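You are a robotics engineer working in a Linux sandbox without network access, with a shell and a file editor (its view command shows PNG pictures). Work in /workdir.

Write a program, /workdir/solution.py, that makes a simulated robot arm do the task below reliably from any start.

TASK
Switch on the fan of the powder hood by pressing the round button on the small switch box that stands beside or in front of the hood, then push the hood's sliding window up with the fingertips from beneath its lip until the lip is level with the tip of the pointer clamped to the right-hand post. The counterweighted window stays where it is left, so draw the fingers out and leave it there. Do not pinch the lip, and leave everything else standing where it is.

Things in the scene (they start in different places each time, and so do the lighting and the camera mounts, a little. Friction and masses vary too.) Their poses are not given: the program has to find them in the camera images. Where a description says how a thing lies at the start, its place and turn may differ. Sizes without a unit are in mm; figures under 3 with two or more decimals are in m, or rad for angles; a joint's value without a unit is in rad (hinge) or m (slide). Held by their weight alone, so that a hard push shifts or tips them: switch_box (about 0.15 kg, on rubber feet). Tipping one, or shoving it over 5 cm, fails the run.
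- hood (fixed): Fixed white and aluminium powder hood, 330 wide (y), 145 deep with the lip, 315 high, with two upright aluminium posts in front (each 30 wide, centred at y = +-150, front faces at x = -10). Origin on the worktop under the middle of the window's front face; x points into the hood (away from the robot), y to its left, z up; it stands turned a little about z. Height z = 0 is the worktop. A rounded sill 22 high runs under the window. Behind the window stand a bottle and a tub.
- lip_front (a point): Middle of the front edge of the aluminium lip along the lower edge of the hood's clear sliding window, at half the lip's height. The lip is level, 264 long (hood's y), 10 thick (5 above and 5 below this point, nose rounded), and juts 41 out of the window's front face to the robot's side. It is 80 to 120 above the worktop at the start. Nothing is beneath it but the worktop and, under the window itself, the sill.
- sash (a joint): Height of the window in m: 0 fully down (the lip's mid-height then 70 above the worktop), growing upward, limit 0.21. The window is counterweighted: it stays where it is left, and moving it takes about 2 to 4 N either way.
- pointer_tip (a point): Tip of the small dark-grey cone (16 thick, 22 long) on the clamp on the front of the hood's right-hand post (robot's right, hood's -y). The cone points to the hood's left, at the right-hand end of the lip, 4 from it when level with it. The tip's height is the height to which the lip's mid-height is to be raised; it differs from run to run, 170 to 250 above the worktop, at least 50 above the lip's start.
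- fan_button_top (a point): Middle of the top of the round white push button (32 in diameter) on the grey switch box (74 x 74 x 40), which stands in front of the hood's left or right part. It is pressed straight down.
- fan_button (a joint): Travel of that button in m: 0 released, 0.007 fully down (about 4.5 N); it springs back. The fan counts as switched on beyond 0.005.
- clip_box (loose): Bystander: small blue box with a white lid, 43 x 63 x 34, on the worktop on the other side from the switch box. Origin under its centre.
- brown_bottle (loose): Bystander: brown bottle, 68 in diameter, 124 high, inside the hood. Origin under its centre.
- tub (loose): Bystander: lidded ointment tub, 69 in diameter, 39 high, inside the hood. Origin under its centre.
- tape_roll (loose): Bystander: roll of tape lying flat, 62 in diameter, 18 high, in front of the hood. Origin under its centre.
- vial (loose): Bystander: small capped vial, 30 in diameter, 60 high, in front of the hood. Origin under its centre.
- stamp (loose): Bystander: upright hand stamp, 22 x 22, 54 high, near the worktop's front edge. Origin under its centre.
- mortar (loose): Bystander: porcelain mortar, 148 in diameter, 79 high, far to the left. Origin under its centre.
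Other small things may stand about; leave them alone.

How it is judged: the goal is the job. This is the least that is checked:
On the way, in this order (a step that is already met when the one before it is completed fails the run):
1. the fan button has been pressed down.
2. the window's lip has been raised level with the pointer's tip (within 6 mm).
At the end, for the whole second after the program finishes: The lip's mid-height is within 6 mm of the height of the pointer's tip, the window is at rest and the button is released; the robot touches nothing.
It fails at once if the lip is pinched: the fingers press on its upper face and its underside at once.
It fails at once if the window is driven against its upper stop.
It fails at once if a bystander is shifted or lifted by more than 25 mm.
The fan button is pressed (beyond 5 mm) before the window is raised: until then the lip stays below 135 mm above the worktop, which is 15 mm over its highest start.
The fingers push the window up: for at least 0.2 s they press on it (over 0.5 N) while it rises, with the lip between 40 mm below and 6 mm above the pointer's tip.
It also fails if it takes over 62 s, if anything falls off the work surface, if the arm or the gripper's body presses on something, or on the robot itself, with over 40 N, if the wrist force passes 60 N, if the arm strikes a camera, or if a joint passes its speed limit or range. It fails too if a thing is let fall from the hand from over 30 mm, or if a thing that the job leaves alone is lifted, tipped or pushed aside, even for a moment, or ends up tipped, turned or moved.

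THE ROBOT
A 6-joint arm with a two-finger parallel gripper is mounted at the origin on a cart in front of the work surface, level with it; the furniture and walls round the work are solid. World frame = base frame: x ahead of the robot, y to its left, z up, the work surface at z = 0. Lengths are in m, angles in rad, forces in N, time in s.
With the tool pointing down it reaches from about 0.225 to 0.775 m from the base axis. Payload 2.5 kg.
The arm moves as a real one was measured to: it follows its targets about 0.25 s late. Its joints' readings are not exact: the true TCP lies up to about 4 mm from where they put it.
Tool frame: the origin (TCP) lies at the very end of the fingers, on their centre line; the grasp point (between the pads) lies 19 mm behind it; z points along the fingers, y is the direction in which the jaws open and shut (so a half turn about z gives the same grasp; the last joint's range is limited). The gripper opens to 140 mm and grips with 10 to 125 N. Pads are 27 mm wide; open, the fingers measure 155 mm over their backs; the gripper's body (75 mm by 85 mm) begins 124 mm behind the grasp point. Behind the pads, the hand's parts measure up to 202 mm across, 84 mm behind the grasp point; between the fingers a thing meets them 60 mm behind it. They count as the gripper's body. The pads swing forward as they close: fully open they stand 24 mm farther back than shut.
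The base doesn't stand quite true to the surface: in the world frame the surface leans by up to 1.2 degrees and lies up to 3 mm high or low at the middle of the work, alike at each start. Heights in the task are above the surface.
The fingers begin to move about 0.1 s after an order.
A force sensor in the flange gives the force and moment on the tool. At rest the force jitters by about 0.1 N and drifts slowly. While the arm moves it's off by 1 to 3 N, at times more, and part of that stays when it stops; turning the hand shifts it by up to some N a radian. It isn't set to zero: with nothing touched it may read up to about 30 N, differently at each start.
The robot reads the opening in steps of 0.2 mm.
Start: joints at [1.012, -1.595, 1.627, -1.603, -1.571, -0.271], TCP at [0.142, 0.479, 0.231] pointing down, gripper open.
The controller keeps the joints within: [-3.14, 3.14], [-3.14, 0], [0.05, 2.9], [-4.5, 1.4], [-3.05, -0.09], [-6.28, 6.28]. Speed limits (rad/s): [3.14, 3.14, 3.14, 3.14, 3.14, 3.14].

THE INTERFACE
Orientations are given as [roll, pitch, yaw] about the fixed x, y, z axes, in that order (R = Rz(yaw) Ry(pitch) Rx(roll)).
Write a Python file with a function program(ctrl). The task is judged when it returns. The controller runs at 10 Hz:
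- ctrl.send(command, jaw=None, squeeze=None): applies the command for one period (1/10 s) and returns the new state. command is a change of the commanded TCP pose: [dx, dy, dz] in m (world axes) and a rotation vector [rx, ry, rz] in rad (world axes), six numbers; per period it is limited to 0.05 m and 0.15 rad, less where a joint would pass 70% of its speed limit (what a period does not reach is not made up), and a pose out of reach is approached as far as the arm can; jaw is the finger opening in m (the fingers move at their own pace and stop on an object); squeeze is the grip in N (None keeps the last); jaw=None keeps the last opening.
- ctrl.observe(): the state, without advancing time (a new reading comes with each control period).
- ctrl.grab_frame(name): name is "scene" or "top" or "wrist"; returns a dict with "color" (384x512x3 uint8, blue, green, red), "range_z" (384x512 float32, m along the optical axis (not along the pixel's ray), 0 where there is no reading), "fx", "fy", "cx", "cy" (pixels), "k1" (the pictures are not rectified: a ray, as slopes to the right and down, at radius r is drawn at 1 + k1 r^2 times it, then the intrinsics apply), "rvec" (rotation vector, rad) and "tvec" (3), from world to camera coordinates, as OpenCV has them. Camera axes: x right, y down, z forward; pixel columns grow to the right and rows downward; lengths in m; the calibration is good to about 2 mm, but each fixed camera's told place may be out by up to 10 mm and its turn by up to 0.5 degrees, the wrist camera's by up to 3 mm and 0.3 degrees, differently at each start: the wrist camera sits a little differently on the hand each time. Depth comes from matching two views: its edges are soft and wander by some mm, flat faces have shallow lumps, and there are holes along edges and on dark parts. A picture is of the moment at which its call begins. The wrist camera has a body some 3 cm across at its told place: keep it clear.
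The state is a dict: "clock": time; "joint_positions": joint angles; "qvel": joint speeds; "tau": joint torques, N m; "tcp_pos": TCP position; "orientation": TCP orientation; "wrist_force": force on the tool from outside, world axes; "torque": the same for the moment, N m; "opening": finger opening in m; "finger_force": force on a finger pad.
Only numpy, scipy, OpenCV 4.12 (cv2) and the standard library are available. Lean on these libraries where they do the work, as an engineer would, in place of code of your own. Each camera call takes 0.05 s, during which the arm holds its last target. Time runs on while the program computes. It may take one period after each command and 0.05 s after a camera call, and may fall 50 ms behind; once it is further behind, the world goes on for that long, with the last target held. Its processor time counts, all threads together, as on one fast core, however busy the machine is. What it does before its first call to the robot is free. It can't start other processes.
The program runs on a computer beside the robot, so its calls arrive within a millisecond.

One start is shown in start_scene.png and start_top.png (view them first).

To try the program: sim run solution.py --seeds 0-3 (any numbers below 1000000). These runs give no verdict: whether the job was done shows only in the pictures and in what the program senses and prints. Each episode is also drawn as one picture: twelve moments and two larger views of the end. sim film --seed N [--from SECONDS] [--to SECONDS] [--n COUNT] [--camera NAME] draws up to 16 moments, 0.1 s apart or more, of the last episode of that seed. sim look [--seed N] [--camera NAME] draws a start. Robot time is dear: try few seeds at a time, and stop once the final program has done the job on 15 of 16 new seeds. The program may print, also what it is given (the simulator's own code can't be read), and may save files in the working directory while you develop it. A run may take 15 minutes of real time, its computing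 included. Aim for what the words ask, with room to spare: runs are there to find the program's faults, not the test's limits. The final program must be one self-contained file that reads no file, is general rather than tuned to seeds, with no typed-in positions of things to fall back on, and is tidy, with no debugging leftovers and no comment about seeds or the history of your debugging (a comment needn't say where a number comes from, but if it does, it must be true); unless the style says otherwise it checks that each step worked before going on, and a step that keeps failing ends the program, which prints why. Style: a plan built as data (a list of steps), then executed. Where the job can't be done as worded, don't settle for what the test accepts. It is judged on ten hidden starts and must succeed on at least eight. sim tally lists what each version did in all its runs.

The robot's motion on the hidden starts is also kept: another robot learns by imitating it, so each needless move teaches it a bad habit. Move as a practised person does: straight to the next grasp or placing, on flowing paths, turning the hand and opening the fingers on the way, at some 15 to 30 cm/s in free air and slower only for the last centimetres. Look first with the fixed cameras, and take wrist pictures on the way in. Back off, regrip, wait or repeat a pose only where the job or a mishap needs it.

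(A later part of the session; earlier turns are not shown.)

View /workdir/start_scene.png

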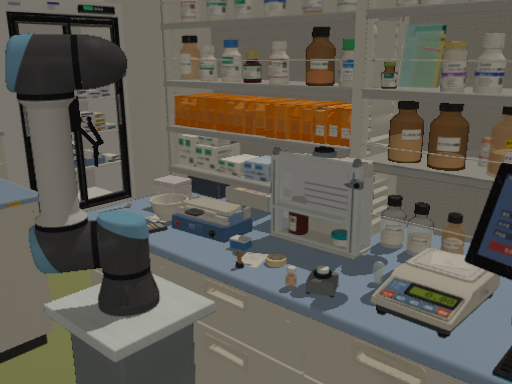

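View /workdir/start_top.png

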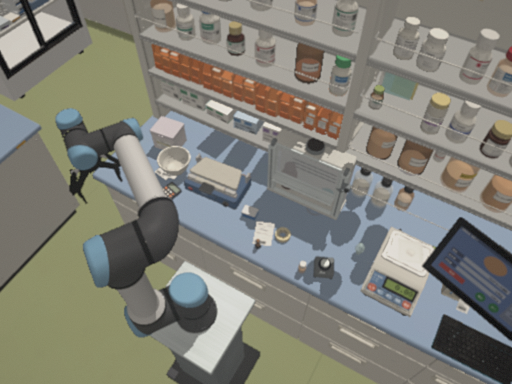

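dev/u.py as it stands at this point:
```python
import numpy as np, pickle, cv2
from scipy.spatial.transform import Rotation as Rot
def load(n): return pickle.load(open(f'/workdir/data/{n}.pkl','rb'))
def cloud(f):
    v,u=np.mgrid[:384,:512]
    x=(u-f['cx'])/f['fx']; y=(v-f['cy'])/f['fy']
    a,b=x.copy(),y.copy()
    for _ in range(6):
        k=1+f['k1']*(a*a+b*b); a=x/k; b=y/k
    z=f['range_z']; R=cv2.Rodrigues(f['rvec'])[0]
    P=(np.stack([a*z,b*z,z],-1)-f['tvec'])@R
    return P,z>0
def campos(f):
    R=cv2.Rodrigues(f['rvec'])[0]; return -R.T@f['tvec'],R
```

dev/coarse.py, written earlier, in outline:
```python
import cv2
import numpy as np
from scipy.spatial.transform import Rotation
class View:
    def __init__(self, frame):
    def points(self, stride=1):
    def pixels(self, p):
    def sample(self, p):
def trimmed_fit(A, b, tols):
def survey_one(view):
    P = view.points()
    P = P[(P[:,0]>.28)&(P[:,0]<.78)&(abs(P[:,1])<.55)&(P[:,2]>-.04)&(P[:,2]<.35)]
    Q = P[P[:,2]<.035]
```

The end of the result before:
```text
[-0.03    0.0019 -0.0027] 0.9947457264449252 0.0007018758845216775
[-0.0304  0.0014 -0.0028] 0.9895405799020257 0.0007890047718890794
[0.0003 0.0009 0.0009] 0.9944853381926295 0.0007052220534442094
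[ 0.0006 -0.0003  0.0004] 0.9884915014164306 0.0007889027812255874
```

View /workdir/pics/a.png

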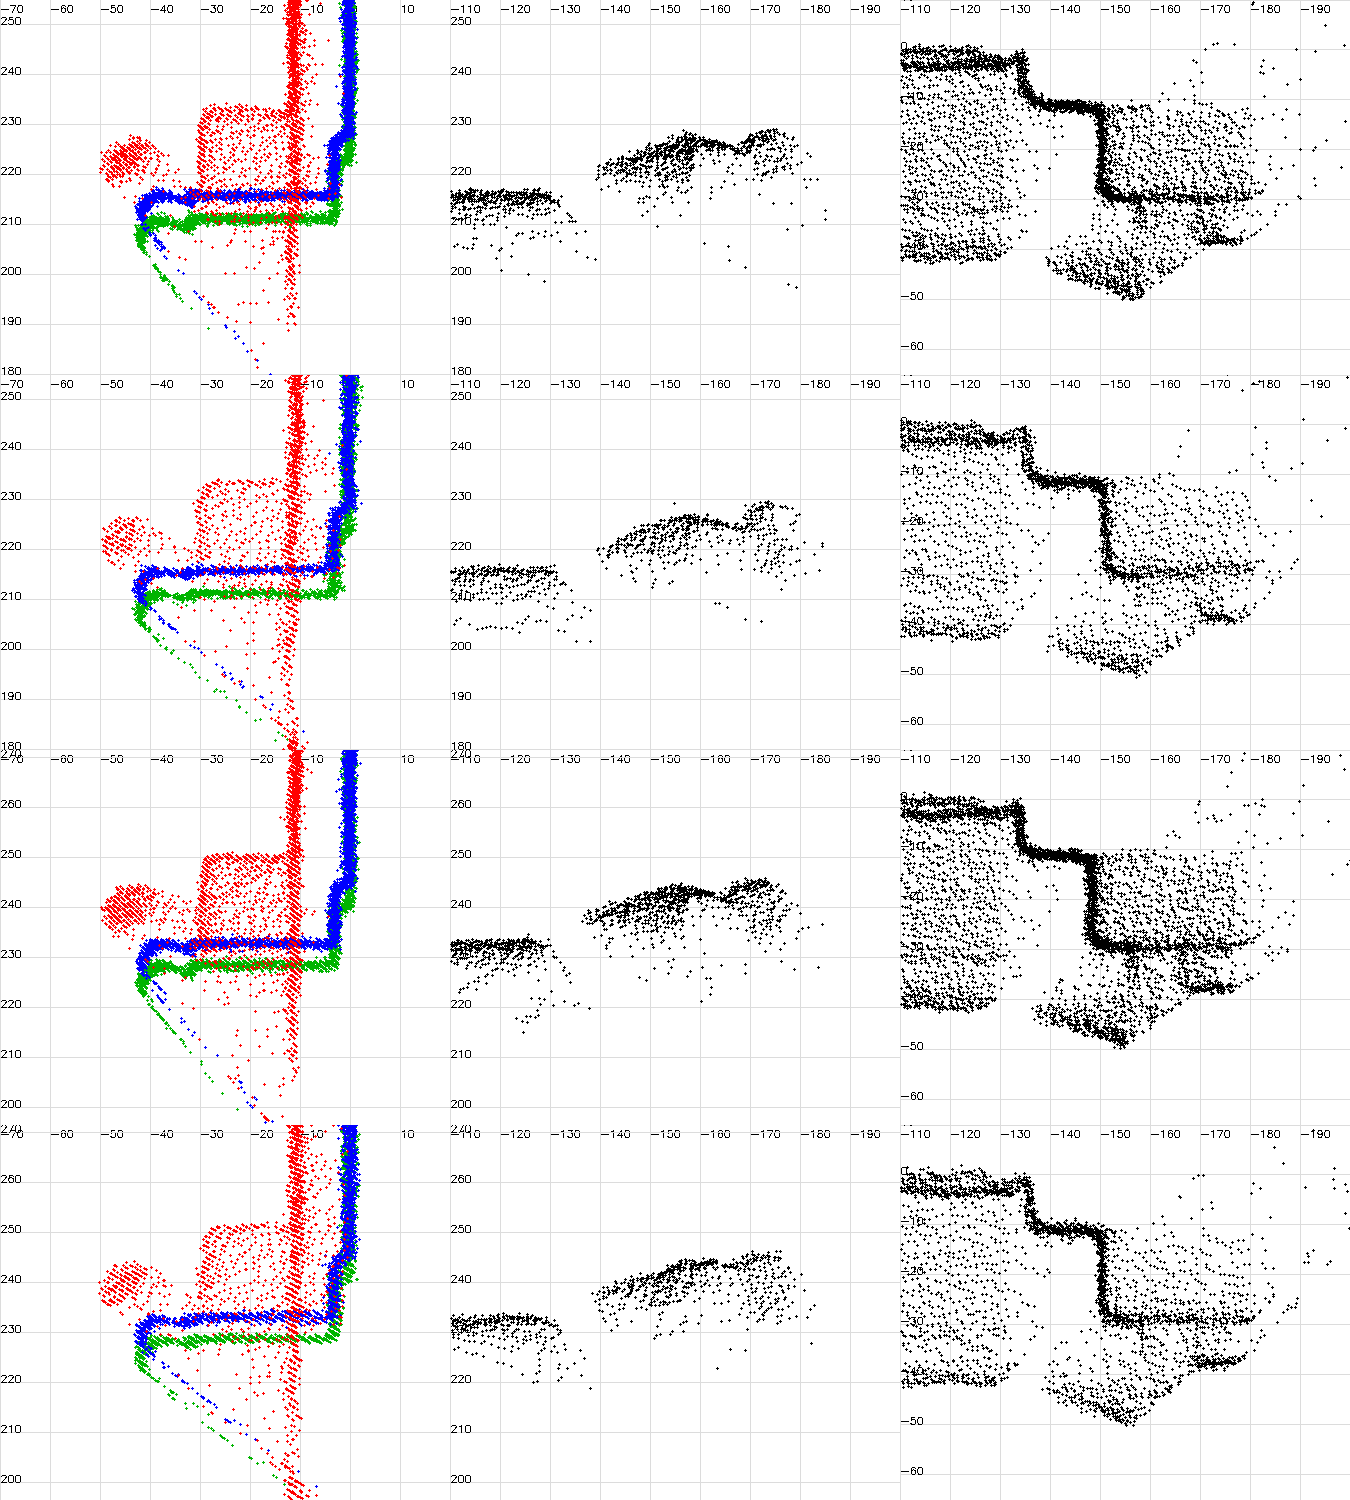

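```bash
cd /workdir; cat > dev/v8.py <<'E'
import sys; sys.path.insert(0,'dev')
from u import *
from coarse import *
np.set_printoptions(precision=4,suppress=True,linewidth=190)
for n in ['e0','e1']:
    L=load(n); o,yaw,c,z0,lip,ptr,dx=L['est']; print(c)
    Rz=Rotation.from_euler('z',yaw)
    for k in [5,7,8,12,13,14,15,16,17,19,21,24,27,29,31,37]:
        tag,s,f=L['f'][k]
        v=View(f); H=Rz.inv().apply(v.points()-o)
        Q=H[(abs(H[:,2]-z0+.018*H[:,1])<.012)&(H[:,0]>-.25)&(H[:,0]<.1)]
        cw=trimmed_fit(np.c_[Q[:,:2],np.ones(len(Q))],Q[:,2],(.008,.004,.003))[0] if len(Q)>500 else None
        out=[k,tag,cw]
        M=H[(abs(H[:,0]-dx+.02)<.009)&(abs(H[:,1])<.11)&(H[:,2]>.07)&(H[:,2]<.28)]
        if len(M)>300:
            zl=np.median(M[:,2]);M=M[abs(M[:,2]-zl)<.01]
            cl=trimmed_fit(np.c_[M[:,1],np.ones(len(M))],M[:,2],(.004,.002,.002))[0]; out+=['lip',cl]
            F=H[(abs(H[:,0])<.012)&(abs(H[:,1])<.1)&(H[:,2]>zl+.025)&(H[:,2]<zl+.15)]
            if len(F)>300: out+=['pane',trimmed_fit(np.c_[F[:,1],F[:,2]-.2,np.ones(len(F))],F[:,0],(.005,.003,.002))[0]]
        Rt=Rotation.from_euler('xyz',s['orientation'])
        print(*out,Rt.inv().apply(v.eye-s['tcp_pos']))
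E
python3 dev/v8.py
```

```text
[-0.0031 -0.0161  0.0057]
5 reach [-0.0038 -0.017   0.0059] lip [-0.012   0.1036] pane [-0.0306  0.022   0.0044] [ 0.0806 -0.009  -0.2244]
7 reach [-0.0028 -0.0163  0.0064] lip [-0.015   0.1045] pane [-0.041  -0.0168  0.0011] [ 0.0806 -0.009  -0.2244]
8 over [-0.0024 -0.0161  0.0065] lip [-0.0144  0.1046] [ 0.0806 -0.009  -0.2244]
12 turn [-0.0014 -0.0228  0.0071] lip [-0.0215  0.1051] pane [-0.0385  0.0026  0.0016] [ 0.0806 -0.009  -0.2244]
13 turn [-0.0014 -0.0279  0.0069] lip [-0.028   0.1049] pane [-0.0368  0.0013  0.    ] [ 0.0806 -0.009  -0.2244]
14 turn [-0.0024 -0.0327  0.0059] lip [-0.0337  0.104 ] pane [-0.0356  0.0051 -0.0013] [ 0.0806 -0.009  -0.2244]
15 turn [-0.0027 -0.0361  0.0047] lip [-0.0351  0.1027] pane [-0.0323  0.0057 -0.0018] [ 0.0806 -0.009  -0.2244]
16 turn [-0.0022 -0.0378  0.0039] lip [-0.037   0.1019] pane [-0.0305  0.0048 -0.0018] [ 0.0806 -0.009  -0.2244]
17 front [-0.002  -0.0384  0.0038] lip [-0.0381  0.1018] pane [-0.0302  0.0044 -0.0018] [ 0.0806 -0.009  -0.2244]
19 under [-0.002  -0.0384  0.0033] lip [-0.0376  0.1013] pane [-0.0298  0.0041 -0.0017] [ 0.0806 -0.009  -0.2244]
21 under [-0.0016 -0.0385  0.0034] lip [-0.0381  0.1014] pane [-0.03    0.0039 -0.0016] [ 0.0806 -0.009  -0.2244]
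24 lift [-0.0012 -0.0384  0.0037] lip [-0.0373  0.116 ] pane [-0.0299  0.0042 -0.0016] [ 0.0806 -0.009  -0.2244]
27 lift [-0.0006 -0.0386  0.0041] lip [-0.0375  0.1696] pane [-0.0299  0.004  -0.0018] [ 0.0806 -0.009  -0.2244]
29 lift [-0.0008 -0.0385  0.0043] lip [-0.0372  0.2069] pane [-0.0299  0.0041 -0.002 ] [ 0.0806 -0.009  -0.2244]
31 top [ 0.0001 -0.0386  0.0045] lip [-0.0371  0.2203] pane [-0.0298  0.004  -0.002 ] [ 0.0806 -0.009  -0.2244]
37 end [-0.0017 -0.0385  0.0047] lip [-0.0375  0.2205] pane [-0.0303  0.0045 -0.0023] [ 0.0806 -0.009  -0.2244]
[-0.0045 -0.02    0.0076]
5 reach [-0.0072 -0.0203  0.0069] lip [-0.02    0.1257] [ 0.0806 -0.009  -0.2244]
7 reach [-0.0074 -0.0195  0.0064] [ 0.0806 -0.009  -0.2244]
8 over [-0.0074 -0.0194  0.0064] [ 0.0806 -0.009  -0.2244]
12 turn [-0.0065 -0.0256  0.005 ] lip [-0.0257  0.1238] [ 0.0806 -0.009  -0.2244]
13 turn [-0.007  -0.0302  0.0048] lip [-0.0287  0.1236] pane [-0.0079  0.0001 -0.0007] [ 0.0806 -0.009  -0.2244]
14 turn [-0.0067 -0.0344  0.005 ] lip [-0.0343  0.1237] pane [-0.0042  0.0092  0.0007] [ 0.0806 -0.009  -0.2244]
15 turn [-0.0075 -0.0371  0.0049] lip [-0.0373  0.1236] pane [-0.0019  0.0089  0.0017] [ 0.0806 -0.009  -0.2244]
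16 turn [-0.0059 -0.038   0.0046] lip [-0.0397  0.1231] pane [0.     0.0087 0.0019] [ 0.0806 -0.009  -0.2244]
17 front [-0.0057 -0.0384  0.0045] lip [-0.0401  0.123 ] pane [0.0006 0.008  0.002 ] [ 0.0806 -0.009  -0.2244]
19 under [-0.0044 -0.0381  0.0039] lip [-0.0395  0.1223] pane [0.0005 0.0082 0.0024] [ 0.0806 -0.009  -0.2244]
21 under [-0.0027 -0.0385  0.0037] lip [-0.0393  0.122 ] pane [0.0005 0.0077 0.0028] [ 0.0806 -0.009  -0.2244]
24 lift [-0.004  -0.0383  0.0042] lip [-0.0392  0.1375] pane [0.0004 0.0078 0.0027] [ 0.0806 -0.009  -0.2244]
27 lift [-0.005  -0.0384  0.0049] lip [-0.0394  0.1888] pane [0.0004 0.0074 0.0025] [ 0.0806 -0.009  -0.2244]
29 lift [-0.006  -0.0386  0.0052] lip [-0.0388  0.2245] pane [0.0003 0.0077 0.0024] [ 0.0806 -0.009  -0.2244]
31 top [-0.0055 -0.0389  0.0054] lip [-0.0398  0.2374] pane [0.0003 0.0072 0.0023] [ 0.0806 -0.009  -0.2244]
37 end [-0.0056 -0.0386  0.0057] lip [-0.04    0.2377] pane [0.0006 0.0078 0.0014] [ 0.0806 -0.009  -0.2244]
```

```bash
cd /workdir; cat > solution.py <<'E'
"""Switch on the powder hood's fan, then raise its window until the lip is level with the pointer.

The fixed cameras give the rough places of the hood and the button; wrist pictures taken on the
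way in give the exact ones. All is done with the shut fingertips. The job is the list PLAN at the
end of the file. Units are m, rad, N and s.
"""

from dataclasses import dataclass
from functools import lru_cache
from typing import Callable, Optional

import cv2
import numpy as np
from scipy.interpolate import BPoly
from scipy.optimize import least_squares
from scipy.spatial.transform import Rotation, Slerp

UP = np.array([0.0, 0.0, 1.0])

# Sizes of the things.
HOOD_WIDTH = 0.330
LIP_LENGTH = 0.264
LIP_JUT = 0.041
LIP_RADIUS = 0.005          # half the lip's thickness
POINTER_Y = -0.136          # the cone's tip, from the lip's middle
POINTER_LENGTH = 0.022
POINTER_RADIUS = 0.008
BUTTON_RADIUS = 0.016
BUTTON_HEIGHT = 0.063       # its top, above the worktop
PAD_HALF_WIDTH = 0.0135

# Motion.
PERIOD = 0.1
TRAVEL_SPEED = 0.27
TURN_RATE = 0.85
ACCELERATION = 0.6
GENTLE_ACCELERATION = 0.25  # close to a contact
BUMP_FORCE = 25.0

# Pressing the button.
LOOK_HEIGHT = 0.08          # the hand passes this high above the button on its way down
CREEP_HEIGHT = 0.006        # and creeps from this height on
CREEP_SPEED = 0.013
PRESS_DEPTH = 0.0060        # aimed at, below the first reading with a touch
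PRESSED_DEPTH = 0.0054      # the least that counts as pressed
TOUCH_FORCE = 0.3           # on one pad
PRESSED_FORCE = 1.5         # on one pad

# Raising the window.
PUSH_DIP = np.radians(30)   # fingers below level: keeps the hand above the things on the worktop
PUSH_X = 0.013              # the TCP's place behind the lip's front edge
PUSH_Y = -0.025             # a little to the right, so that the wrist camera sees the pointer
ENTRY_GAP = 0.012           # room between fingers and lip on the way in
LIFT_SPEED = 0.15
LIFT_RESERVE = 0.015        # stay this far short until the wrist camera has measured the rest
LEVEL_AIM = 0.002
LEVEL_LIMIT = 0.004
# How far the TCP lies below the lip's mid-height when the sloping fingers bear its nose.
CARRY_DROP = ((PAD_HALF_WIDTH + LIP_RADIUS + (PUSH_X - LIP_RADIUS) * np.sin(PUSH_DIP))
              / np.cos(PUSH_DIP))

TRIES = 3


class Trouble(Exception):
    """A step did not work; it may be tried again."""


class Bump(Exception):
    """The hand ran into something; it is not safe to go on."""


def require(condition, complaint):
    if not condition:
        raise Trouble(complaint)


def between(values, low, high):
    return (values > low) & (values < high)


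# ---------------------------------------------------------------------------------- seeing

def camera_matrix(fx, fy, cx, cy):
    return np.array([[fx, 0, cx], [0, fy, cy], [0, 0, 1]])


@lru_cache(maxsize=None)
def pixel_rays(shape, fx, fy, cx, cy, k1):
    """The ray (x, y, 1) of each pixel of a camera."""
    pixels = np.indices(shape, np.float32)[::-1].reshape(2, -1).T.copy()
    slopes = cv2.undistortPoints(pixels, camera_matrix(fx, fy, cx, cy), np.array([k1, 0, 0, 0]))
    return cv2.convertPointsToHomogeneous(slopes).reshape(*shape, 3)


class Picture:
    """A camera frame with its depth turned into world points."""

    def __init__(self, frame):
        self.color = frame["color"]
        self.lens = [frame[key] for key in ("fx", "fy", "cx", "cy", "k1")]
        self.turn = cv2.Rodrigues(frame["rvec"])[0]
        self.shift = frame["tvec"]
        depth = frame["range_z"]
        seen = pixel_rays(depth.shape, *self.lens) * depth[..., None]
        self.xyz = cv2.transform(seen, np.c_[self.turn.T, -self.turn.T @ self.shift])
        self.valid = depth > 0
        self.points = self.xyz[self.valid]

    def rectify(self, image, grid, size):
        """Redraw an image on a plane; grid maps (column, row, 1) to world points."""
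        matrix = camera_matrix(*self.lens[:4])
        straight = cv2.undistort(image, matrix, np.array([self.lens[4], 0, 0, 0]))
        homography = matrix @ (self.turn @ grid + np.outer(self.shift, UP))
        return cv2.warpPerspective(straight, homography, size,
                                   flags=cv2.INTER_LINEAR | cv2.WARP_INVERSE_MAP)


@dataclass
class Hood:
    """The hood's axes, set at the middle of the lip's front edge."""

    lip: np.ndarray
    axes: Rotation
    level: float                # the lip's world height once it is level with the pointer
    pointer_seen: bool = False  # whether the picture behind this estimate showed the cone

    @property
    def yaw(self):
        return self.axes.as_euler("xyz")[2]

    @property
    def gap(self):
        """How much higher the lip has to go."""
        return self.level - self.lip[2]

    def local(self, points):
        return (points - self.lip) @ self.axes.as_matrix()

    def world(self, x, y, z):
        return self.lip + self.axes.apply([x, y, z])


def fit_linear(inputs, values, tolerances, what):
    """Slopes and offset of values over inputs, shedding outliers at ever finer tolerances."""
    require(len(values) > 100, f"{what} is not in sight")
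    design = np.c_[inputs, np.ones(len(values))]
    errors = values - np.median(values)
    for tolerance in tolerances:
        near = abs(errors) < tolerance
        require(near.mean() > 0.3, f"{what} does not look flat")
        fit = np.linalg.lstsq(design[near], values[near], rcond=None)[0]
        errors = values - design @ fit
    return fit


def height_over(worktop, points):
    return points[..., 2] - points[..., :2] @ worktop[:2] - worktop[2]


def within_reach(points):
    """The points over the work surface that the arm could get to."""
    x, y, z = points.T
    return points[(x > 0.25) & (np.hypot(x, y) < 0.8) & between(z, -0.04, 0.35)]


def find_worktop(picture):
    points = within_reach(picture.points)
    low = points[points[:, 2] < 0.04]
    return fit_linear(low[:, :2], low[:, 2], (0.015, 0.008, 0.004, 0.004), "the worktop")


def find_hood(picture, worktop):
    """The hood in a fixed camera's picture: the best upright, hood-wide face with a lip."""
    points = within_reach(picture.points)
    heights = height_over(worktop, points)
    band = between(heights, 0.15, 0.29)
    require(band.sum() > 300, "the hood is not in sight")

    cell = 0.005
    faces = []
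    for yaw in np.radians(np.arange(-20, 21)):
        turned = Rotation.from_euler("z", -yaw).apply(points[band])
        votes, xs, ys = np.histogram2d(turned[:, 0], turned[:, 1], (160, 320),
                                       ((0, 0.8), (-0.8, 0.8)))
        votes = cv2.blur(votes, (round(HOOD_WIDTH / cell), 2))
        i, j = np.unravel_index(votes.argmax(), votes.shape)
        faces.append((votes[i, j], yaw, xs[i], ys[j]))
    _, yaw, face_x, face_y = max(faces)

    axes = Rotation.from_euler("z", yaw)
    x, y, _ = (axes.inv().apply(points) - [face_x, face_y, 0]).T
    face = band & between(x, -0.016, 0.008) & (abs(y) < 0.7 * HOOD_WIDTH)
    right, left = np.percentile(y[face], [2, 98])
    require(abs(left - right - HOOD_WIDTH) < 0.06, "no face as wide as the hood's is in sight")
    middle = (left + right) / 2
    y -= middle

    lip = between(x, -0.037, -0.013) & (abs(y) < 0.1) & between(heights, 0.06, 0.15)
    clamp = between(x, -0.07, -0.026) & between(y, -0.2, -0.12) & between(heights, 0.15, 0.28)
    require(lip.sum() > 30, "the lip is not in sight")
    require(clamp.sum() > 5, "the pointer's clamp is not in sight")
    front = axes.apply([face_x - LIP_JUT, face_y + middle, 0])
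    floor = worktop @ [*front[:2], 1]
    return Hood(front + (floor + np.median(heights[lip]) - LIP_RADIUS) * UP, axes,
                floor + np.median(heights[clamp]))


def find_button(picture, worktop, hood):
    """The button in a fixed camera's picture: a raised bright disc, darker on every side."""
    cell, size = 0.002, (150, 500)
    flat = np.c_[hood.axes.as_matrix()[:2, :2] * cell, hood.world(-0.32, -0.5, 0)[:2]]
    grid = np.vstack([flat, worktop[:2] @ flat + (worktop[2] + BUTTON_HEIGHT) * UP])
    grey = cv2.cvtColor(picture.color, cv2.COLOR_BGR2GRAY).astype(np.float32)
    brightness = np.log(picture.rectify(grey, grid, size) + 10)
    heights = np.where(picture.valid, height_over(worktop, picture.xyz), 0).astype(np.float32)
    heights = picture.rectify(cv2.medianBlur(heights, 3), grid, size)

    def mean_over(image, mask):
        return cv2.filter2D(image, -1, mask / mask.sum())

    rows, columns = np.mgrid[-14:15, -14:15] * cell
    radius = np.hypot(rows, columns)
    sector = np.round(np.arctan2(rows, columns) / (np.pi / 4)) % 8
    disc = radius < 0.7 * BUTTON_RADIUS
    ring = between(radius, 1.2 * BUTTON_RADIUS, 1.6 * BUTTON_RADIUS)
    around = np.max([mean_over(brightness, ring & (sector == k)) for k in range(8)], axis=0)
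    contrast = mean_over(brightness, disc) - around
    contrast[abs(mean_over(heights, disc) - BUTTON_HEIGHT) > 0.018] = 0
    contrast[mean_over(heights, ring) < 0.035] = 0
    _, best, _, place = cv2.minMaxLoc(contrast)
    require(best > 0.2, "the button is not in sight")
    return grid @ [*place, 1]


def measure_button(picture, guess):
    """The middle of the button's top in a wrist picture."""
    near = picture.points[np.hypot(*(picture.points[:, :2] - guess[:2]).T) < 0.06]
    near = near[abs(near[:, 2] - guess[2]) < 0.03]
    centre = guess
    for radius in (0.035, 0.026, 0.021, 0.021):
        around = near[np.hypot(*(near[:, :2] - centre[:2]).T) < radius]
        require(len(around) > 100, "the wrist camera does not see the button")
        top = around[around[:, 2] > np.percentile(around[:, 2], 90) - 0.004]
        centre = np.r_[top[:, :2].mean(axis=0), np.median(top[:, 2])]
    radii = 2 * np.sqrt(np.linalg.eigvalsh(np.cov(top[:, :2].T)))
    require(np.all(abs(radii - BUTTON_RADIUS) < 0.004), "the button's top does not look round")
    return centre


def measure_pointer(local, guess):
    """The height of the cone's axis among points in the lip's frame; None if it is not seen."""
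    x, y, z = local.T
    cone = local[between(x, -0.012, 0.007) & (abs(z - guess) < 0.035)
                 & between(y, POINTER_Y - 0.9 * POINTER_LENGTH, POINTER_Y)]
    if len(cone) < 80:
        return None

    def off_cone(tip):
        x, y, z = (cone - tip).T
        return np.hypot(x, z) + y * POINTER_RADIUS / POINTER_LENGTH

    start = [0, POINTER_Y, np.median(cone[:, 2]) - POINTER_RADIUS / 2]
    fit = least_squares(off_cone, start, loss="cauchy", f_scale=0.0007, max_nfev=30)
    sound = np.median(abs(fit.fun)) < 0.001 and np.all(abs(fit.x - start) < 0.006)
    return fit.x[2] if sound else None


def measure_hood(picture, guess):
    """The hood in a wrist picture.

    The axes are fitted to the pane and the lip themselves, so that errors in the arm's and the
    camera's pose drop out of the height between lip and pointer.
    """
    local = guess.local(picture.points)
    x, y, z = local.T
    local = local[between(x, -0.04, 0.07) & (abs(y) < 0.2) & between(z, -0.03, 0.25)]
    x, y, z = local.T

    pane = local[(abs(x - LIP_JUT) < 0.025) & (abs(y) < 0.1) & (z > 0.035)][::4]
    skew, lean, pane_x = fit_linear(pane[:, 1:], pane[:, 0], (0.008, 0.003, 0.002), "the pane")
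    strip = between(x - skew * y - lean * z - pane_x, -0.030, -0.015)
    top = local[strip & (abs(y) < 0.1)]
    slope, top_z = fit_linear(top[:, 1], top[:, 2], (0.008, 0.003, 0.002), "the lip")

    along = np.sort(y[strip & (abs(z - slope * y - top_z) < 0.002)])
    run = max(np.split(along, np.flatnonzero(np.diff(along) > 0.005) + 1), key=len)
    require(abs(np.ptp(run) - LIP_LENGTH) < 0.012, "the lip is not in sight from end to end")
    mid_y = (run[0] + run[-1]) / 2
    mid_z = slope * mid_y + top_z - LIP_RADIUS
    lip = np.array([skew * mid_y + lean * mid_z + pane_x - LIP_JUT, mid_y, mid_z])
    turn, _ = Rotation.align_vectors([[1, -skew, -lean], [skew, 1, slope]], np.eye(3)[:2])

    hood = Hood(guess.world(*lip), guess.axes * turn, guess.level)
    gap = measure_pointer(turn.inv().apply(local - lip), hood.gap)
    if gap is not None:
        hood.level, hood.pointer_seen = hood.lip[2] + gap, True
    return hood


# ---------------------------------------------------------------------------------- moving

def hand_turn(yaw, dip):
    """Fingers pointing along yaw and dip below level, pads side by side, camera on top."""
    return Rotation.from_euler("xyz", [np.pi, dip - np.pi / 2, yaw])


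class Arm:
    """Keeps the commanded pose and leads it along smooth paths, with the fingers shut."""

    def __init__(self, ctrl):
        self.ctrl = ctrl
        self.state = ctrl.observe()
        self.target = np.array(self.state["tcp_pos"])
        self.turn = Rotation.from_euler("xyz", self.state["orientation"])
        self.velocity = np.zeros(3)
        self.usual_force = np.array(self.state["wrist_force"])

    @property
    def tcp(self):
        return self.state["tcp_pos"]

    @property
    def pad_force(self):
        return self.state["finger_force"]

    def look(self, camera="wrist"):
        return Picture(self.ctrl.grab_frame(camera))

    def step(self, target, turn=None):
        """Command a pose for one period; a sudden large force stops the arm where it is."""
        turn = self.turn if turn is None else turn
        shift = target - self.target
        self.state = self.ctrl.send(np.r_[shift, (turn * self.turn.inv()).as_rotvec()],
                                    jaw=0.0, squeeze=40)
        self.target, self.turn, self.velocity = target, turn, shift / PERIOD
        surprise = self.state["wrist_force"] - self.usual_force
        if np.linalg.norm(surprise) > BUMP_FORCE:
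            self.ctrl.send(np.r_[self.tcp - target, 0, 0, 0])
            raise Bump(f"the hand met a force of {np.linalg.norm(surprise):.0f} N")
        self.usual_force += 0.1 * surprise

    def catch_up(self, tolerance):
        """Let the lagging arm come within tolerance of its target."""
        for _ in range(15):
            if np.linalg.norm(self.tcp - self.target) < tolerance:
                return
            self.step(self.target)
        raise Trouble("the arm does not reach its target")

    def glide(self, controls, turn=None, end_speed=0.0, braking=ACCELERATION):
        """Follow a Bezier curve that takes up the present velocity, turning on the way."""
        turn = self.turn if turn is None else turn
        speed = np.linalg.norm(self.velocity)
        lead = [self.target + PERIOD * self.velocity] if speed > 0.05 else []
        curve = BPoly(np.array([self.target, *lead, *controls])[:, None], [0, 1])
        knots = np.linspace(0, 1, 200)
        pieces = np.linalg.norm(np.diff(curve(knots), axis=0), axis=1)
        length = pieces.sum()
        if length < 1e-4:
            return
        covered = np.r_[0, np.cumsum(pieces)]
        halfway = covered[:-1] + pieces / 2
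        angle = (turn * self.turn.inv()).magnitude()
        cruise = min(TRAVEL_SPEED, TURN_RATE * length / max(angle, 1e-6))
        speeds = np.minimum(np.sqrt(speed ** 2 + 2 * ACCELERATION * halfway),
                            np.sqrt(end_speed ** 2 + 2 * braking * (length - halfway)))
        times = np.r_[0, np.cumsum(pieces / np.minimum(speeds, cruise))]
        turning = Slerp([0, 1], Rotation.concatenate([self.turn, turn]))
        for moment in np.linspace(0, times[-1], int(np.ceil(times[-1] / PERIOD)) + 1)[1:]:
            self.step(curve(np.interp(moment, times, knots)),
                      turning(np.interp(moment, times, covered / covered[-1])))


# ---------------------------------------------------------------------------------- the job

@dataclass
class Job:
    """What the steps share."""

    arm: Arm
    hood: Optional[Hood] = None
    button: Optional[np.ndarray] = None
    touch_height: Optional[float] = None  # of the TCP, when the button was first felt


def survey(job):
    views = [job.arm.look(camera) for camera in ("top", "scene")]
    worktops = [find_worktop(view) for view in views]
    first, second = map(find_hood, views, worktops)
    require(np.linalg.norm(first.lip - second.lip) < 0.06, "the cameras disagree on the hood")
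    job.hood = Hood((first.lip + second.lip) / 2,
                    Rotation.concatenate([first.axes, second.axes]).mean(),
                    (first.level + second.level) / 2)
    job.button = find_button(views[0], worktops[0], first)


def check_room_for_hand(job):
    require(job.hood.local(job.button)[0] < -0.06, "the button is too close to the hood")


def reach_over_button(job):
    arm = job.arm
    above = job.button + LOOK_HEIGHT * UP
    # Bow the path outward, so that the arm swings round its base.
    bow = (arm.target + above) / 2
    bow[:2] *= np.mean([np.hypot(*end[:2]) for end in (arm.target, above)]) / np.hypot(*bow[:2])
    bow[2] = max(arm.target[2], above[2])
    arm.glide([bow, above + 0.09 * UP, above], hand_turn(job.hood.yaw, np.pi / 2), end_speed=0.18)


def check_button_in_sight(job):
    require(job.arm.state["opening"] < 0.003, "the fingers are not shut")
    job.button = measure_button(job.arm.look(), job.button)


def rise_to_look_again(job):
    job.arm.glide([np.r_[job.arm.target[:2], job.button[2] + 1.7 * LOOK_HEIGHT]])
    job.arm.catch_up(0.003)


def press_button(job):
    arm = job.arm
    start = job.button + CREEP_HEIGHT * UP
    arm.glide([start + 0.04 * UP, start + 0.02 * UP, start],
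              end_speed=CREEP_SPEED, braking=GENTLE_ACCELERATION)
    while arm.pad_force < TOUCH_FORCE:
        require(arm.tcp[2] > job.button[2] - 0.008, "the fingers do not feel the button")
        arm.step(arm.target - CREEP_SPEED * PERIOD * UP)
    job.touch_height = arm.tcp[2]
    arm.step(np.r_[arm.target[:2], job.touch_height - PRESS_DEPTH])
    for _ in range(8):
        if job.touch_height - arm.tcp[2] > PRESSED_DEPTH:
            break
        arm.step(arm.target)


def check_button_down(job):
    depth = job.touch_height - job.arm.tcp[2]
    require(depth > PRESSED_DEPTH, f"the button went down only {1000 * depth:.1f} mm")
    require(job.arm.pad_force > PRESSED_FORCE, "the button's spring is not felt")


def swing_to_lip(job):
    arm, hood = job.arm, job.hood
    clear = np.r_[arm.target[:2], job.button[2] + 0.10]
    arm.glide([clear, hood.world(-0.09, PUSH_Y, 0.07), hood.world(-0.05, PUSH_Y, 0.015)],
              hand_turn(hood.yaw, PUSH_DIP + np.radians(14)), end_speed=0.16)


def check_lip_in_sight(job):
    require(job.arm.pad_force < TOUCH_FORCE, "the fingers are touching something")
    job.hood = measure_hood(job.arm.look(), job.hood)


def come_to_rest(job):
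    job.arm.catch_up(0.001)


def slip_under_lip(job):
    arm, hood = job.arm, job.hood
    below = -CARRY_DROP - ENTRY_GAP
    arm.glide([hood.world(-0.018, PUSH_Y, below + 0.005), hood.world(PUSH_X, PUSH_Y, below)],
              hood.axes * hand_turn(0, PUSH_DIP), braking=GENTLE_ACCELERATION)
    arm.catch_up(0.012)


def check_fingers_under_lip(job):
    x, _, z = job.hood.local(job.arm.tcp)
    require(x > 0 and z < -CARRY_DROP, "the fingertips are not under the lip")
    require(job.arm.pad_force < TOUCH_FORCE, "the fingers caught on the way in")


def back_away_from_lip(job):
    job.arm.glide([job.arm.target + job.hood.axes.apply([-0.05, 0, 0.015])])
    job.arm.catch_up(0.002)
    job.hood = measure_hood(job.arm.look(), job.hood)


def raise_lip(job):
    """Lift in one stroke, setting its end from wrist pictures taken while the lip is carried."""
    arm = job.arm
    if job.hood.pointer_seen and arm.pad_force > TOUCH_FORCE:
        goal = arm.tcp[2] + job.hood.gap
    else:
        goal = job.hood.level - CARRY_DROP - LIFT_RESERVE
    speed, since_look = 0.0, 0
    while goal - arm.target[2] > 1e-4:
        left = goal - arm.target[2]
        slowing = GENTLE_ACCELERATION * PERIOD
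        speed = min(LIFT_SPEED, speed + slowing,
                    np.sqrt(slowing ** 2 / 4 + 2 * GENTLE_ACCELERATION * left) - slowing / 2)
        arm.step(arm.target + min(speed * PERIOD, left) * UP)
        since_look += 1
        if since_look >= 3 and arm.pad_force > TOUCH_FORCE and goal - arm.tcp[2] < 0.065:
            since_look = 0
            try:
                job.hood = measure_hood(arm.look(), job.hood)
            except Trouble:
                continue  # the check after the stroke looks again
            if job.hood.pointer_seen:
                goal = arm.tcp[2] + job.hood.gap
    arm.catch_up(0.0008)


def check_level(job, tolerance):
    job.hood = measure_hood(job.arm.look(), job.hood)
    require(job.hood.pointer_seen, "the wrist camera does not see the pointer")
    require(-LEVEL_LIMIT < job.hood.gap < tolerance,
            f"the lip is {-1000 * job.hood.gap:+.1f} mm from the pointer's height")


def check_lip_raised(job):
    check_level(job, LEVEL_AIM)


def draw_fingers_out(job):
    x, y, _ = job.hood.local(job.arm.target)
    job.arm.glide([job.hood.world(min(x, -0.05), y, -CARRY_DROP - 0.006)])
    job.arm.catch_up(0.003)


def check_left_level(job):
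    require(job.arm.pad_force < TOUCH_FORCE, "the fingers are touching something")
    check_level(job, LEVEL_LIMIT)


@dataclass(frozen=True)
class Step:
    """An action, the check that it worked, and what to do before the check is made again."""

    name: str
    act: Callable
    check: Callable
    retry: tuple


PLAN = [
    Step("find the hood and the button", survey, check_room_for_hand,
         retry=(survey,)),
    Step("reach over the button", reach_over_button, check_button_in_sight,
         retry=(rise_to_look_again,)),
    Step("press the button", press_button, check_button_down,
         retry=(rise_to_look_again, check_button_in_sight, press_button)),
    Step("swing round to the lip", swing_to_lip, check_lip_in_sight,
         retry=(come_to_rest,)),
    Step("slip the fingertips under the lip", slip_under_lip, check_fingers_under_lip,
         retry=(back_away_from_lip, slip_under_lip)),
    Step("raise the lip to the pointer", raise_lip, check_lip_raised,
         retry=(raise_lip,)),
    Step("draw the fingers out", draw_fingers_out, check_left_level,
         retry=(come_to_rest,)),
]


def carry_out(step, job):
    """Do one step until its check passes; False if it keeps failing."""
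    actions = (step.act,)
    for _ in range(TRIES):
        try:
            for action in (*actions, step.check):
                action(job)
            return True
        except Trouble as trouble:
            print(f"Could not {step.name}: {trouble}.")
            actions = step.retry
        except Bump as bump:
            print(f"Could not {step.name}: {bump}.")
            break
    return False


def program(ctrl):
    job = Job(Arm(ctrl))
    for step in PLAN:
        if not carry_out(step, job):
            print("Stopped with the job unfinished.")
            return
    print(f"Done: fan button pressed, lip {-1000 * job.hood.gap:+.1f} mm from the pointer's height.")
E
cat > dev/t1.py <<'E'
import sys,time,glob; sys.path[:0]=['dev','.']
from u import load
import solution as S, numpy as np, cv2
np.set_printoptions(precision=4,suppress=True,linewidth=190)
for i in range(8):
    d=load(f'g{i}'); t=time.process_time()
    for n in ['top','scene']:
        p=S.Picture(d[n]); w=S.find_worktop(p); h=S.find_hood(p,w)
        print(i,n,h.lip,'%.1f %.4f'%(np.degrees(h.yaw),h.gap),S.find_button(p,w,h) if n=='top' else '')
    print('  t %.3f'%(time.process_time()-t))
for n in ['e0','e1']:
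    L=load(n); p=S.Picture(L['top']); w=S.find_worktop(p); h=S.find_hood(p,w); b=S.find_button(p,w,h); print(b,h.lip,h.level)
    for k,(tag,s,f) in enumerate(L['f']):
        t=time.process_time()
        try:
            if 3<k<9: r=S.measure_button(S.Picture(f),b),s['tcp_pos']-b
            elif k>11:
                g=S.measure_hood(S.Picture(f),h); r=g.lip,g.axes.as_euler('xyz'),'%.4f'%g.level,g.pointer_seen,'gap %.4f'%g.gap,'goal %.4f'%(g.gap+s['tcp_pos'][2])
            else: continue
        except S.Trouble as e: r=[e]
        print(k,tag,*r,'t %.3f'%(time.process_time()-t))
E
OMP_NUM_THREADS=1 OPENBLAS_NUM_THREADS=1 python3 dev/t1.py
```

```text
0 top [ 0.5626 -0.0739  0.1127] 5.0 0.1249 [ 0.4128 -0.3359  0.0685]
0 scene [ 0.5695 -0.0957  0.1162] 5.0 0.1304 
  t 0.236
1 top [ 0.5486 -0.2596  0.1156] 1.0 0.1062 [0.427  0.0604 0.0652]
1 scene [ 0.549  -0.2518  0.1069] 0.0 0.1079 
  t 0.190
2 top [ 0.564  -0.1625  0.1205] -4.0 0.0843 [ 0.3609 -0.4009  0.0838]
2 scene [ 0.5537 -0.1623  0.1108] -2.0 0.0811 
  t 0.181
3 top [ 0.5781 -0.1658  0.1039] -7.0 0.1270 [ 0.4505 -0.0071  0.0747]
3 scene [ 0.5737 -0.1762  0.1016] -6.0 0.1327 
  t 0.183
4 top [ 0.5793 -0.1047  0.1098] -3.0 0.0967 [0.4392 0.0488 0.0619]
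4 scene [ 0.5835 -0.0993  0.1088] -4.0 0.0937 
  t 0.184
5 top [ 0.5663 -0.157   0.1247] -1.0 0.1094 [ 0.4421 -0.0549  0.0728]
5 scene [ 0.569  -0.1538  0.1278] -2.0 0.1117 
  t 0.181
6 top [ 0.5674 -0.1887  0.0905] -6.0 0.0793 [ 0.3764 -0.3798  0.0597]
6 scene [ 0.5646 -0.1898  0.1052] -5.0 0.0814 
  t 0.180
7 top [ 0.5408 -0.0784  0.1035] 4.0 0.0786 [ 0.4082 -0.3042  0.0752]
7 scene [ 0.5417 -0.0917  0.0938] 4.0 0.0857 
  t 0.178
[ 0.4505 -0.0074  0.0747] [ 0.5778 -0.1681  0.1036] 0.23376096306798472
4 reach [0.4527 0.0008 0.0668] [-0.0473  0.1744  0.1566] t 0.037
5 reach [ 0.4515 -0.0007  0.0671] [-0.0152  0.0828  0.1358] t 0.015
6 reach [ 0.4503 -0.0014  0.0673] [-0.0022  0.0269  0.1051] t 0.015
7 reach [ 0.4511 -0.0016  0.0675] [0.0011 0.0054 0.0746] t 0.015
8 over the button's top does not look round t 0.015
12 turn [ 0.5778 -0.1559  0.0998] [-0.0229  0.0002 -0.0749] 0.2338 False gap 0.1340 goal 0.2612 t 0.032
13 turn [ 0.5761 -0.1615  0.0997] [-0.0287 -0.0001 -0.0769] 0.2338 False gap 0.1341 goal 0.2841 t 0.021
14 turn [ 0.5743 -0.1623  0.0987] [-0.0341  0.0037 -0.0777] 0.2246 True gap 0.1259 goal 0.2731 t 0.025
15 turn [ 0.5737 -0.1624  0.0974] [-0.0352  0.0043 -0.0809] 0.2238 True gap 0.1264 goal 0.2544 t 0.028
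16 turn [ 0.5736 -0.1629  0.0965] [-0.0371  0.0046 -0.0831] 0.2224 True gap 0.1259 goal 0.2366 t 0.027
17 front [ 0.5737 -0.1629  0.0964] [-0.0386  0.0042 -0.0835] 0.2222 True gap 0.1258 goal 0.2324 t 0.028
18 under [ 0.5736 -0.1634  0.0963] [-0.037   0.0052 -0.0834] 0.2226 True gap 0.1263 goal 0.2265 t 0.027
19 under [ 0.5739 -0.1632  0.0961] [-0.0382  0.0036 -0.0837] 0.2338 False gap 0.1377 goal 0.2102 t 0.023
20 under [ 0.5739 -0.1631  0.096 ] [-0.0374  0.004  -0.0832] 0.2338 False gap 0.1378 goal 0.1944 t 0.024
21 under [ 0.574  -0.1634  0.0961] [-0.0379  0.0034 -0.0834] 0.2338 False gap 0.1377 goal 0.1926 t 0.023
22 touch [ 0.5739 -0.1634  0.1034] [-0.0364  0.0044 -0.0835] 0.2338 False gap 0.1303 goal 0.2097 t 0.024
23 lift [ 0.5739 -0.163   0.1043] [-0.0366  0.0045 -0.0837] 0.2338 False gap 0.1295 goal 0.2098 t 0.026
24 lift [ 0.5739 -0.1629  0.1107] [-0.0374  0.0046 -0.0837] 0.2338 False gap 0.1231 goal 0.2097 t 0.023
25 lift [ 0.5739 -0.1634  0.1242] [-0.0368  0.0045 -0.0835] 0.2338 False gap 0.1096 goal 0.2097 t 0.026
26 lift [ 0.5735 -0.1626  0.1429] [-0.0378  0.0096 -0.0836] 0.2226 True gap 0.0797 goal 0.1987 t 0.035
27 lift [ 0.5736 -0.162   0.1642] [-0.0374  0.0091 -0.0838] 0.2232 True gap 0.0590 goal 0.1993 t 0.032
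28 lift [ 0.5737 -0.1615  0.1848] [-0.0373  0.0085 -0.0835] 0.2230 True gap 0.0383 goal 0.1992 t 0.031
29 lift [ 0.5738 -0.1607  0.2015] [-0.0375  0.0085 -0.0839] 0.2232 True gap 0.0217 goal 0.1993 t 0.030
30 lift [ 0.5737 -0.1613  0.2117] [-0.0374  0.0087 -0.0837] 0.2233 True gap 0.0116 goal 0.1994 t 0.032
31 top [ 0.5737 -0.161   0.2149] [-0.037   0.0087 -0.0837] 0.2234 True gap 0.0085 goal 0.1995 t 0.030
32 top [ 0.5738 -0.1607  0.2149] [-0.0375  0.0083 -0.0837] 0.2234 True gap 0.0084 goal 0.1995 t 0.031
33 out [ 0.5736 -0.1609  0.2148] [-0.0369  0.0091 -0.0836] 0.2230 True gap 0.0082 goal 0.1996 t 0.032
34 out [ 0.5736 -0.1608  0.2148] [-0.0375  0.0091 -0.0838] 0.2233 True gap 0.0085 goal 0.2000 t 0.031
35 out [ 0.5735 -0.1605  0.2149] [-0.0396  0.0102 -0.0835] 0.2231 True gap 0.0082 goal 0.1999 t 0.026
36 out [ 0.5734 -0.1598  0.2148] [-0.0382  0.0111 -0.0836] 0.2231 True gap 0.0083 goal 0.2000 t 0.027
37 end [ 0.5733 -0.1598  0.2151] [-0.0388  0.0119 -0.0837] 0.2229 True gap 0.0078 goal 0.1994 t 0.027
[ 0.4128 -0.3354  0.0687] [ 0.5627 -0.0753  0.1121] 0.23784756370376636
4 reach [ 0.4284 -0.3451  0.0764] [-0.0252  0.3357  0.1621] t 0.013
5 reach [ 0.425  -0.3467  0.0761] [-0.0041  0.163   0.1408] t 0.013
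6 reach [ 0.423  -0.3474  0.0757] [0.0008 0.0524 0.1083] t 0.013
7 reach [ 0.4222 -0.3481  0.0757] [0.001  0.0087 0.0761] t 0.014
8 over [ 0.4224 -0.3481  0.0756] [0.0009 0.0006 0.0553] t 0.014
12 turn the pane is not in sight t 0.012
13 turn [ 0.5655 -0.0842  0.1185] [-0.0281  0.0007  0.1085] 0.2409 True gap 0.1223 goal 0.2862 t 0.022
14 turn [ 0.5665 -0.0864  0.1188] [-0.0349  0.0083  0.1044] 0.2406 True gap 0.1218 goal 0.2868 t 0.024
15 turn [ 0.5675 -0.0862  0.1186] [-0.0369  0.0079  0.1018] 0.2408 True gap 0.1222 goal 0.2695 t 0.025
16 turn [ 0.5678 -0.0867  0.1181] [-0.0388  0.0084  0.1002] 0.2399 True gap 0.1217 goal 0.2523 t 0.024
17 front [ 0.5679 -0.0866  0.118 ] [-0.0397  0.0079  0.0997] 0.2401 True gap 0.1221 goal 0.2488 t 0.025
18 under [ 0.5678 -0.0864  0.1177] [-0.0399  0.0087  0.0997] 0.2397 True gap 0.1219 goal 0.2424 t 0.026
19 under [ 0.5683 -0.0867  0.1173] [-0.0396  0.0079  0.0995] 0.2378 False gap 0.1206 goal 0.2140 t 0.020
20 under [ 0.5685 -0.0862  0.117 ] [-0.0397  0.0085  0.0995] 0.2378 False gap 0.1208 goal 0.1987 t 0.022
21 under [ 0.5687 -0.0864  0.1171] [-0.0391  0.0073  0.0996] 0.2378 False gap 0.1208 goal 0.1969 t 0.021
22 touch [ 0.5686 -0.0866  0.1255] [-0.0392  0.008   0.1   ] 0.2378 False gap 0.1123 goal 0.2129 t 0.022
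23 lift [ 0.5687 -0.0866  0.1264] [-0.0382  0.0078  0.0999] 0.2378 False gap 0.1114 goal 0.2129 t 0.021
24 lift [ 0.5686 -0.087   0.1325] [-0.0392  0.0086  0.0999] 0.2378 False gap 0.1053 goal 0.2129 t 0.021
25 lift [ 0.5683 -0.0864  0.1454] [-0.0385  0.0119  0.0996] 0.2378 False gap 0.0924 goal 0.2129 t 0.022
26 lift [ 0.5683 -0.086   0.1634] [-0.0393  0.0123  0.0997] 0.2378 False gap 0.0744 goal 0.2130 t 0.023
27 lift [ 0.5685 -0.0864  0.1838] [-0.0394  0.0113  0.0992] 0.2405 True gap 0.0567 goal 0.2157 t 0.027
28 lift [ 0.5684 -0.0853  0.2035] [-0.0392  0.0117  0.0997] 0.2405 True gap 0.0370 goal 0.2158 t 0.026
29 lift [ 0.5685 -0.0854  0.2195] [-0.0389  0.0116  0.0998] 0.2406 True gap 0.0211 goal 0.2159 t 0.027
30 lift [ 0.5685 -0.0849  0.2293] [-0.0396  0.0118  0.0993] 0.2409 True gap 0.0116 goal 0.2162 t 0.027
31 top [ 0.5685 -0.0845  0.2323] [-0.0394  0.0114  0.0995] 0.2412 True gap 0.0089 goal 0.2166 t 0.026
32 top [ 0.5684 -0.0844  0.2323] [-0.039   0.012   0.0996] 0.2408 True gap 0.0086 goal 0.2162 t 0.028
33 out [ 0.5684 -0.0844  0.2322] [-0.0383  0.0118  0.0994] 0.2412 True gap 0.0090 goal 0.2170 t 0.026
34 out [ 0.5681 -0.0842  0.2322] [-0.0393  0.0129  0.0994] 0.2406 True gap 0.0084 goal 0.2165 t 0.026
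35 out [ 0.5678 -0.0842  0.2323] [-0.0381  0.013   0.0994] 0.2409 True gap 0.0085 goal 0.2167 t 0.023
36 out [ 0.5673 -0.0834  0.2324] [-0.0398  0.0147  0.0993] 0.2406 True gap 0.0082 goal 0.2164 t 0.024
37 end [ 0.5672 -0.0831  0.2326] [-0.0407  0.0144  0.0992] 0.2398 True gap 0.0072 goal 0.2154 t 0.023
```

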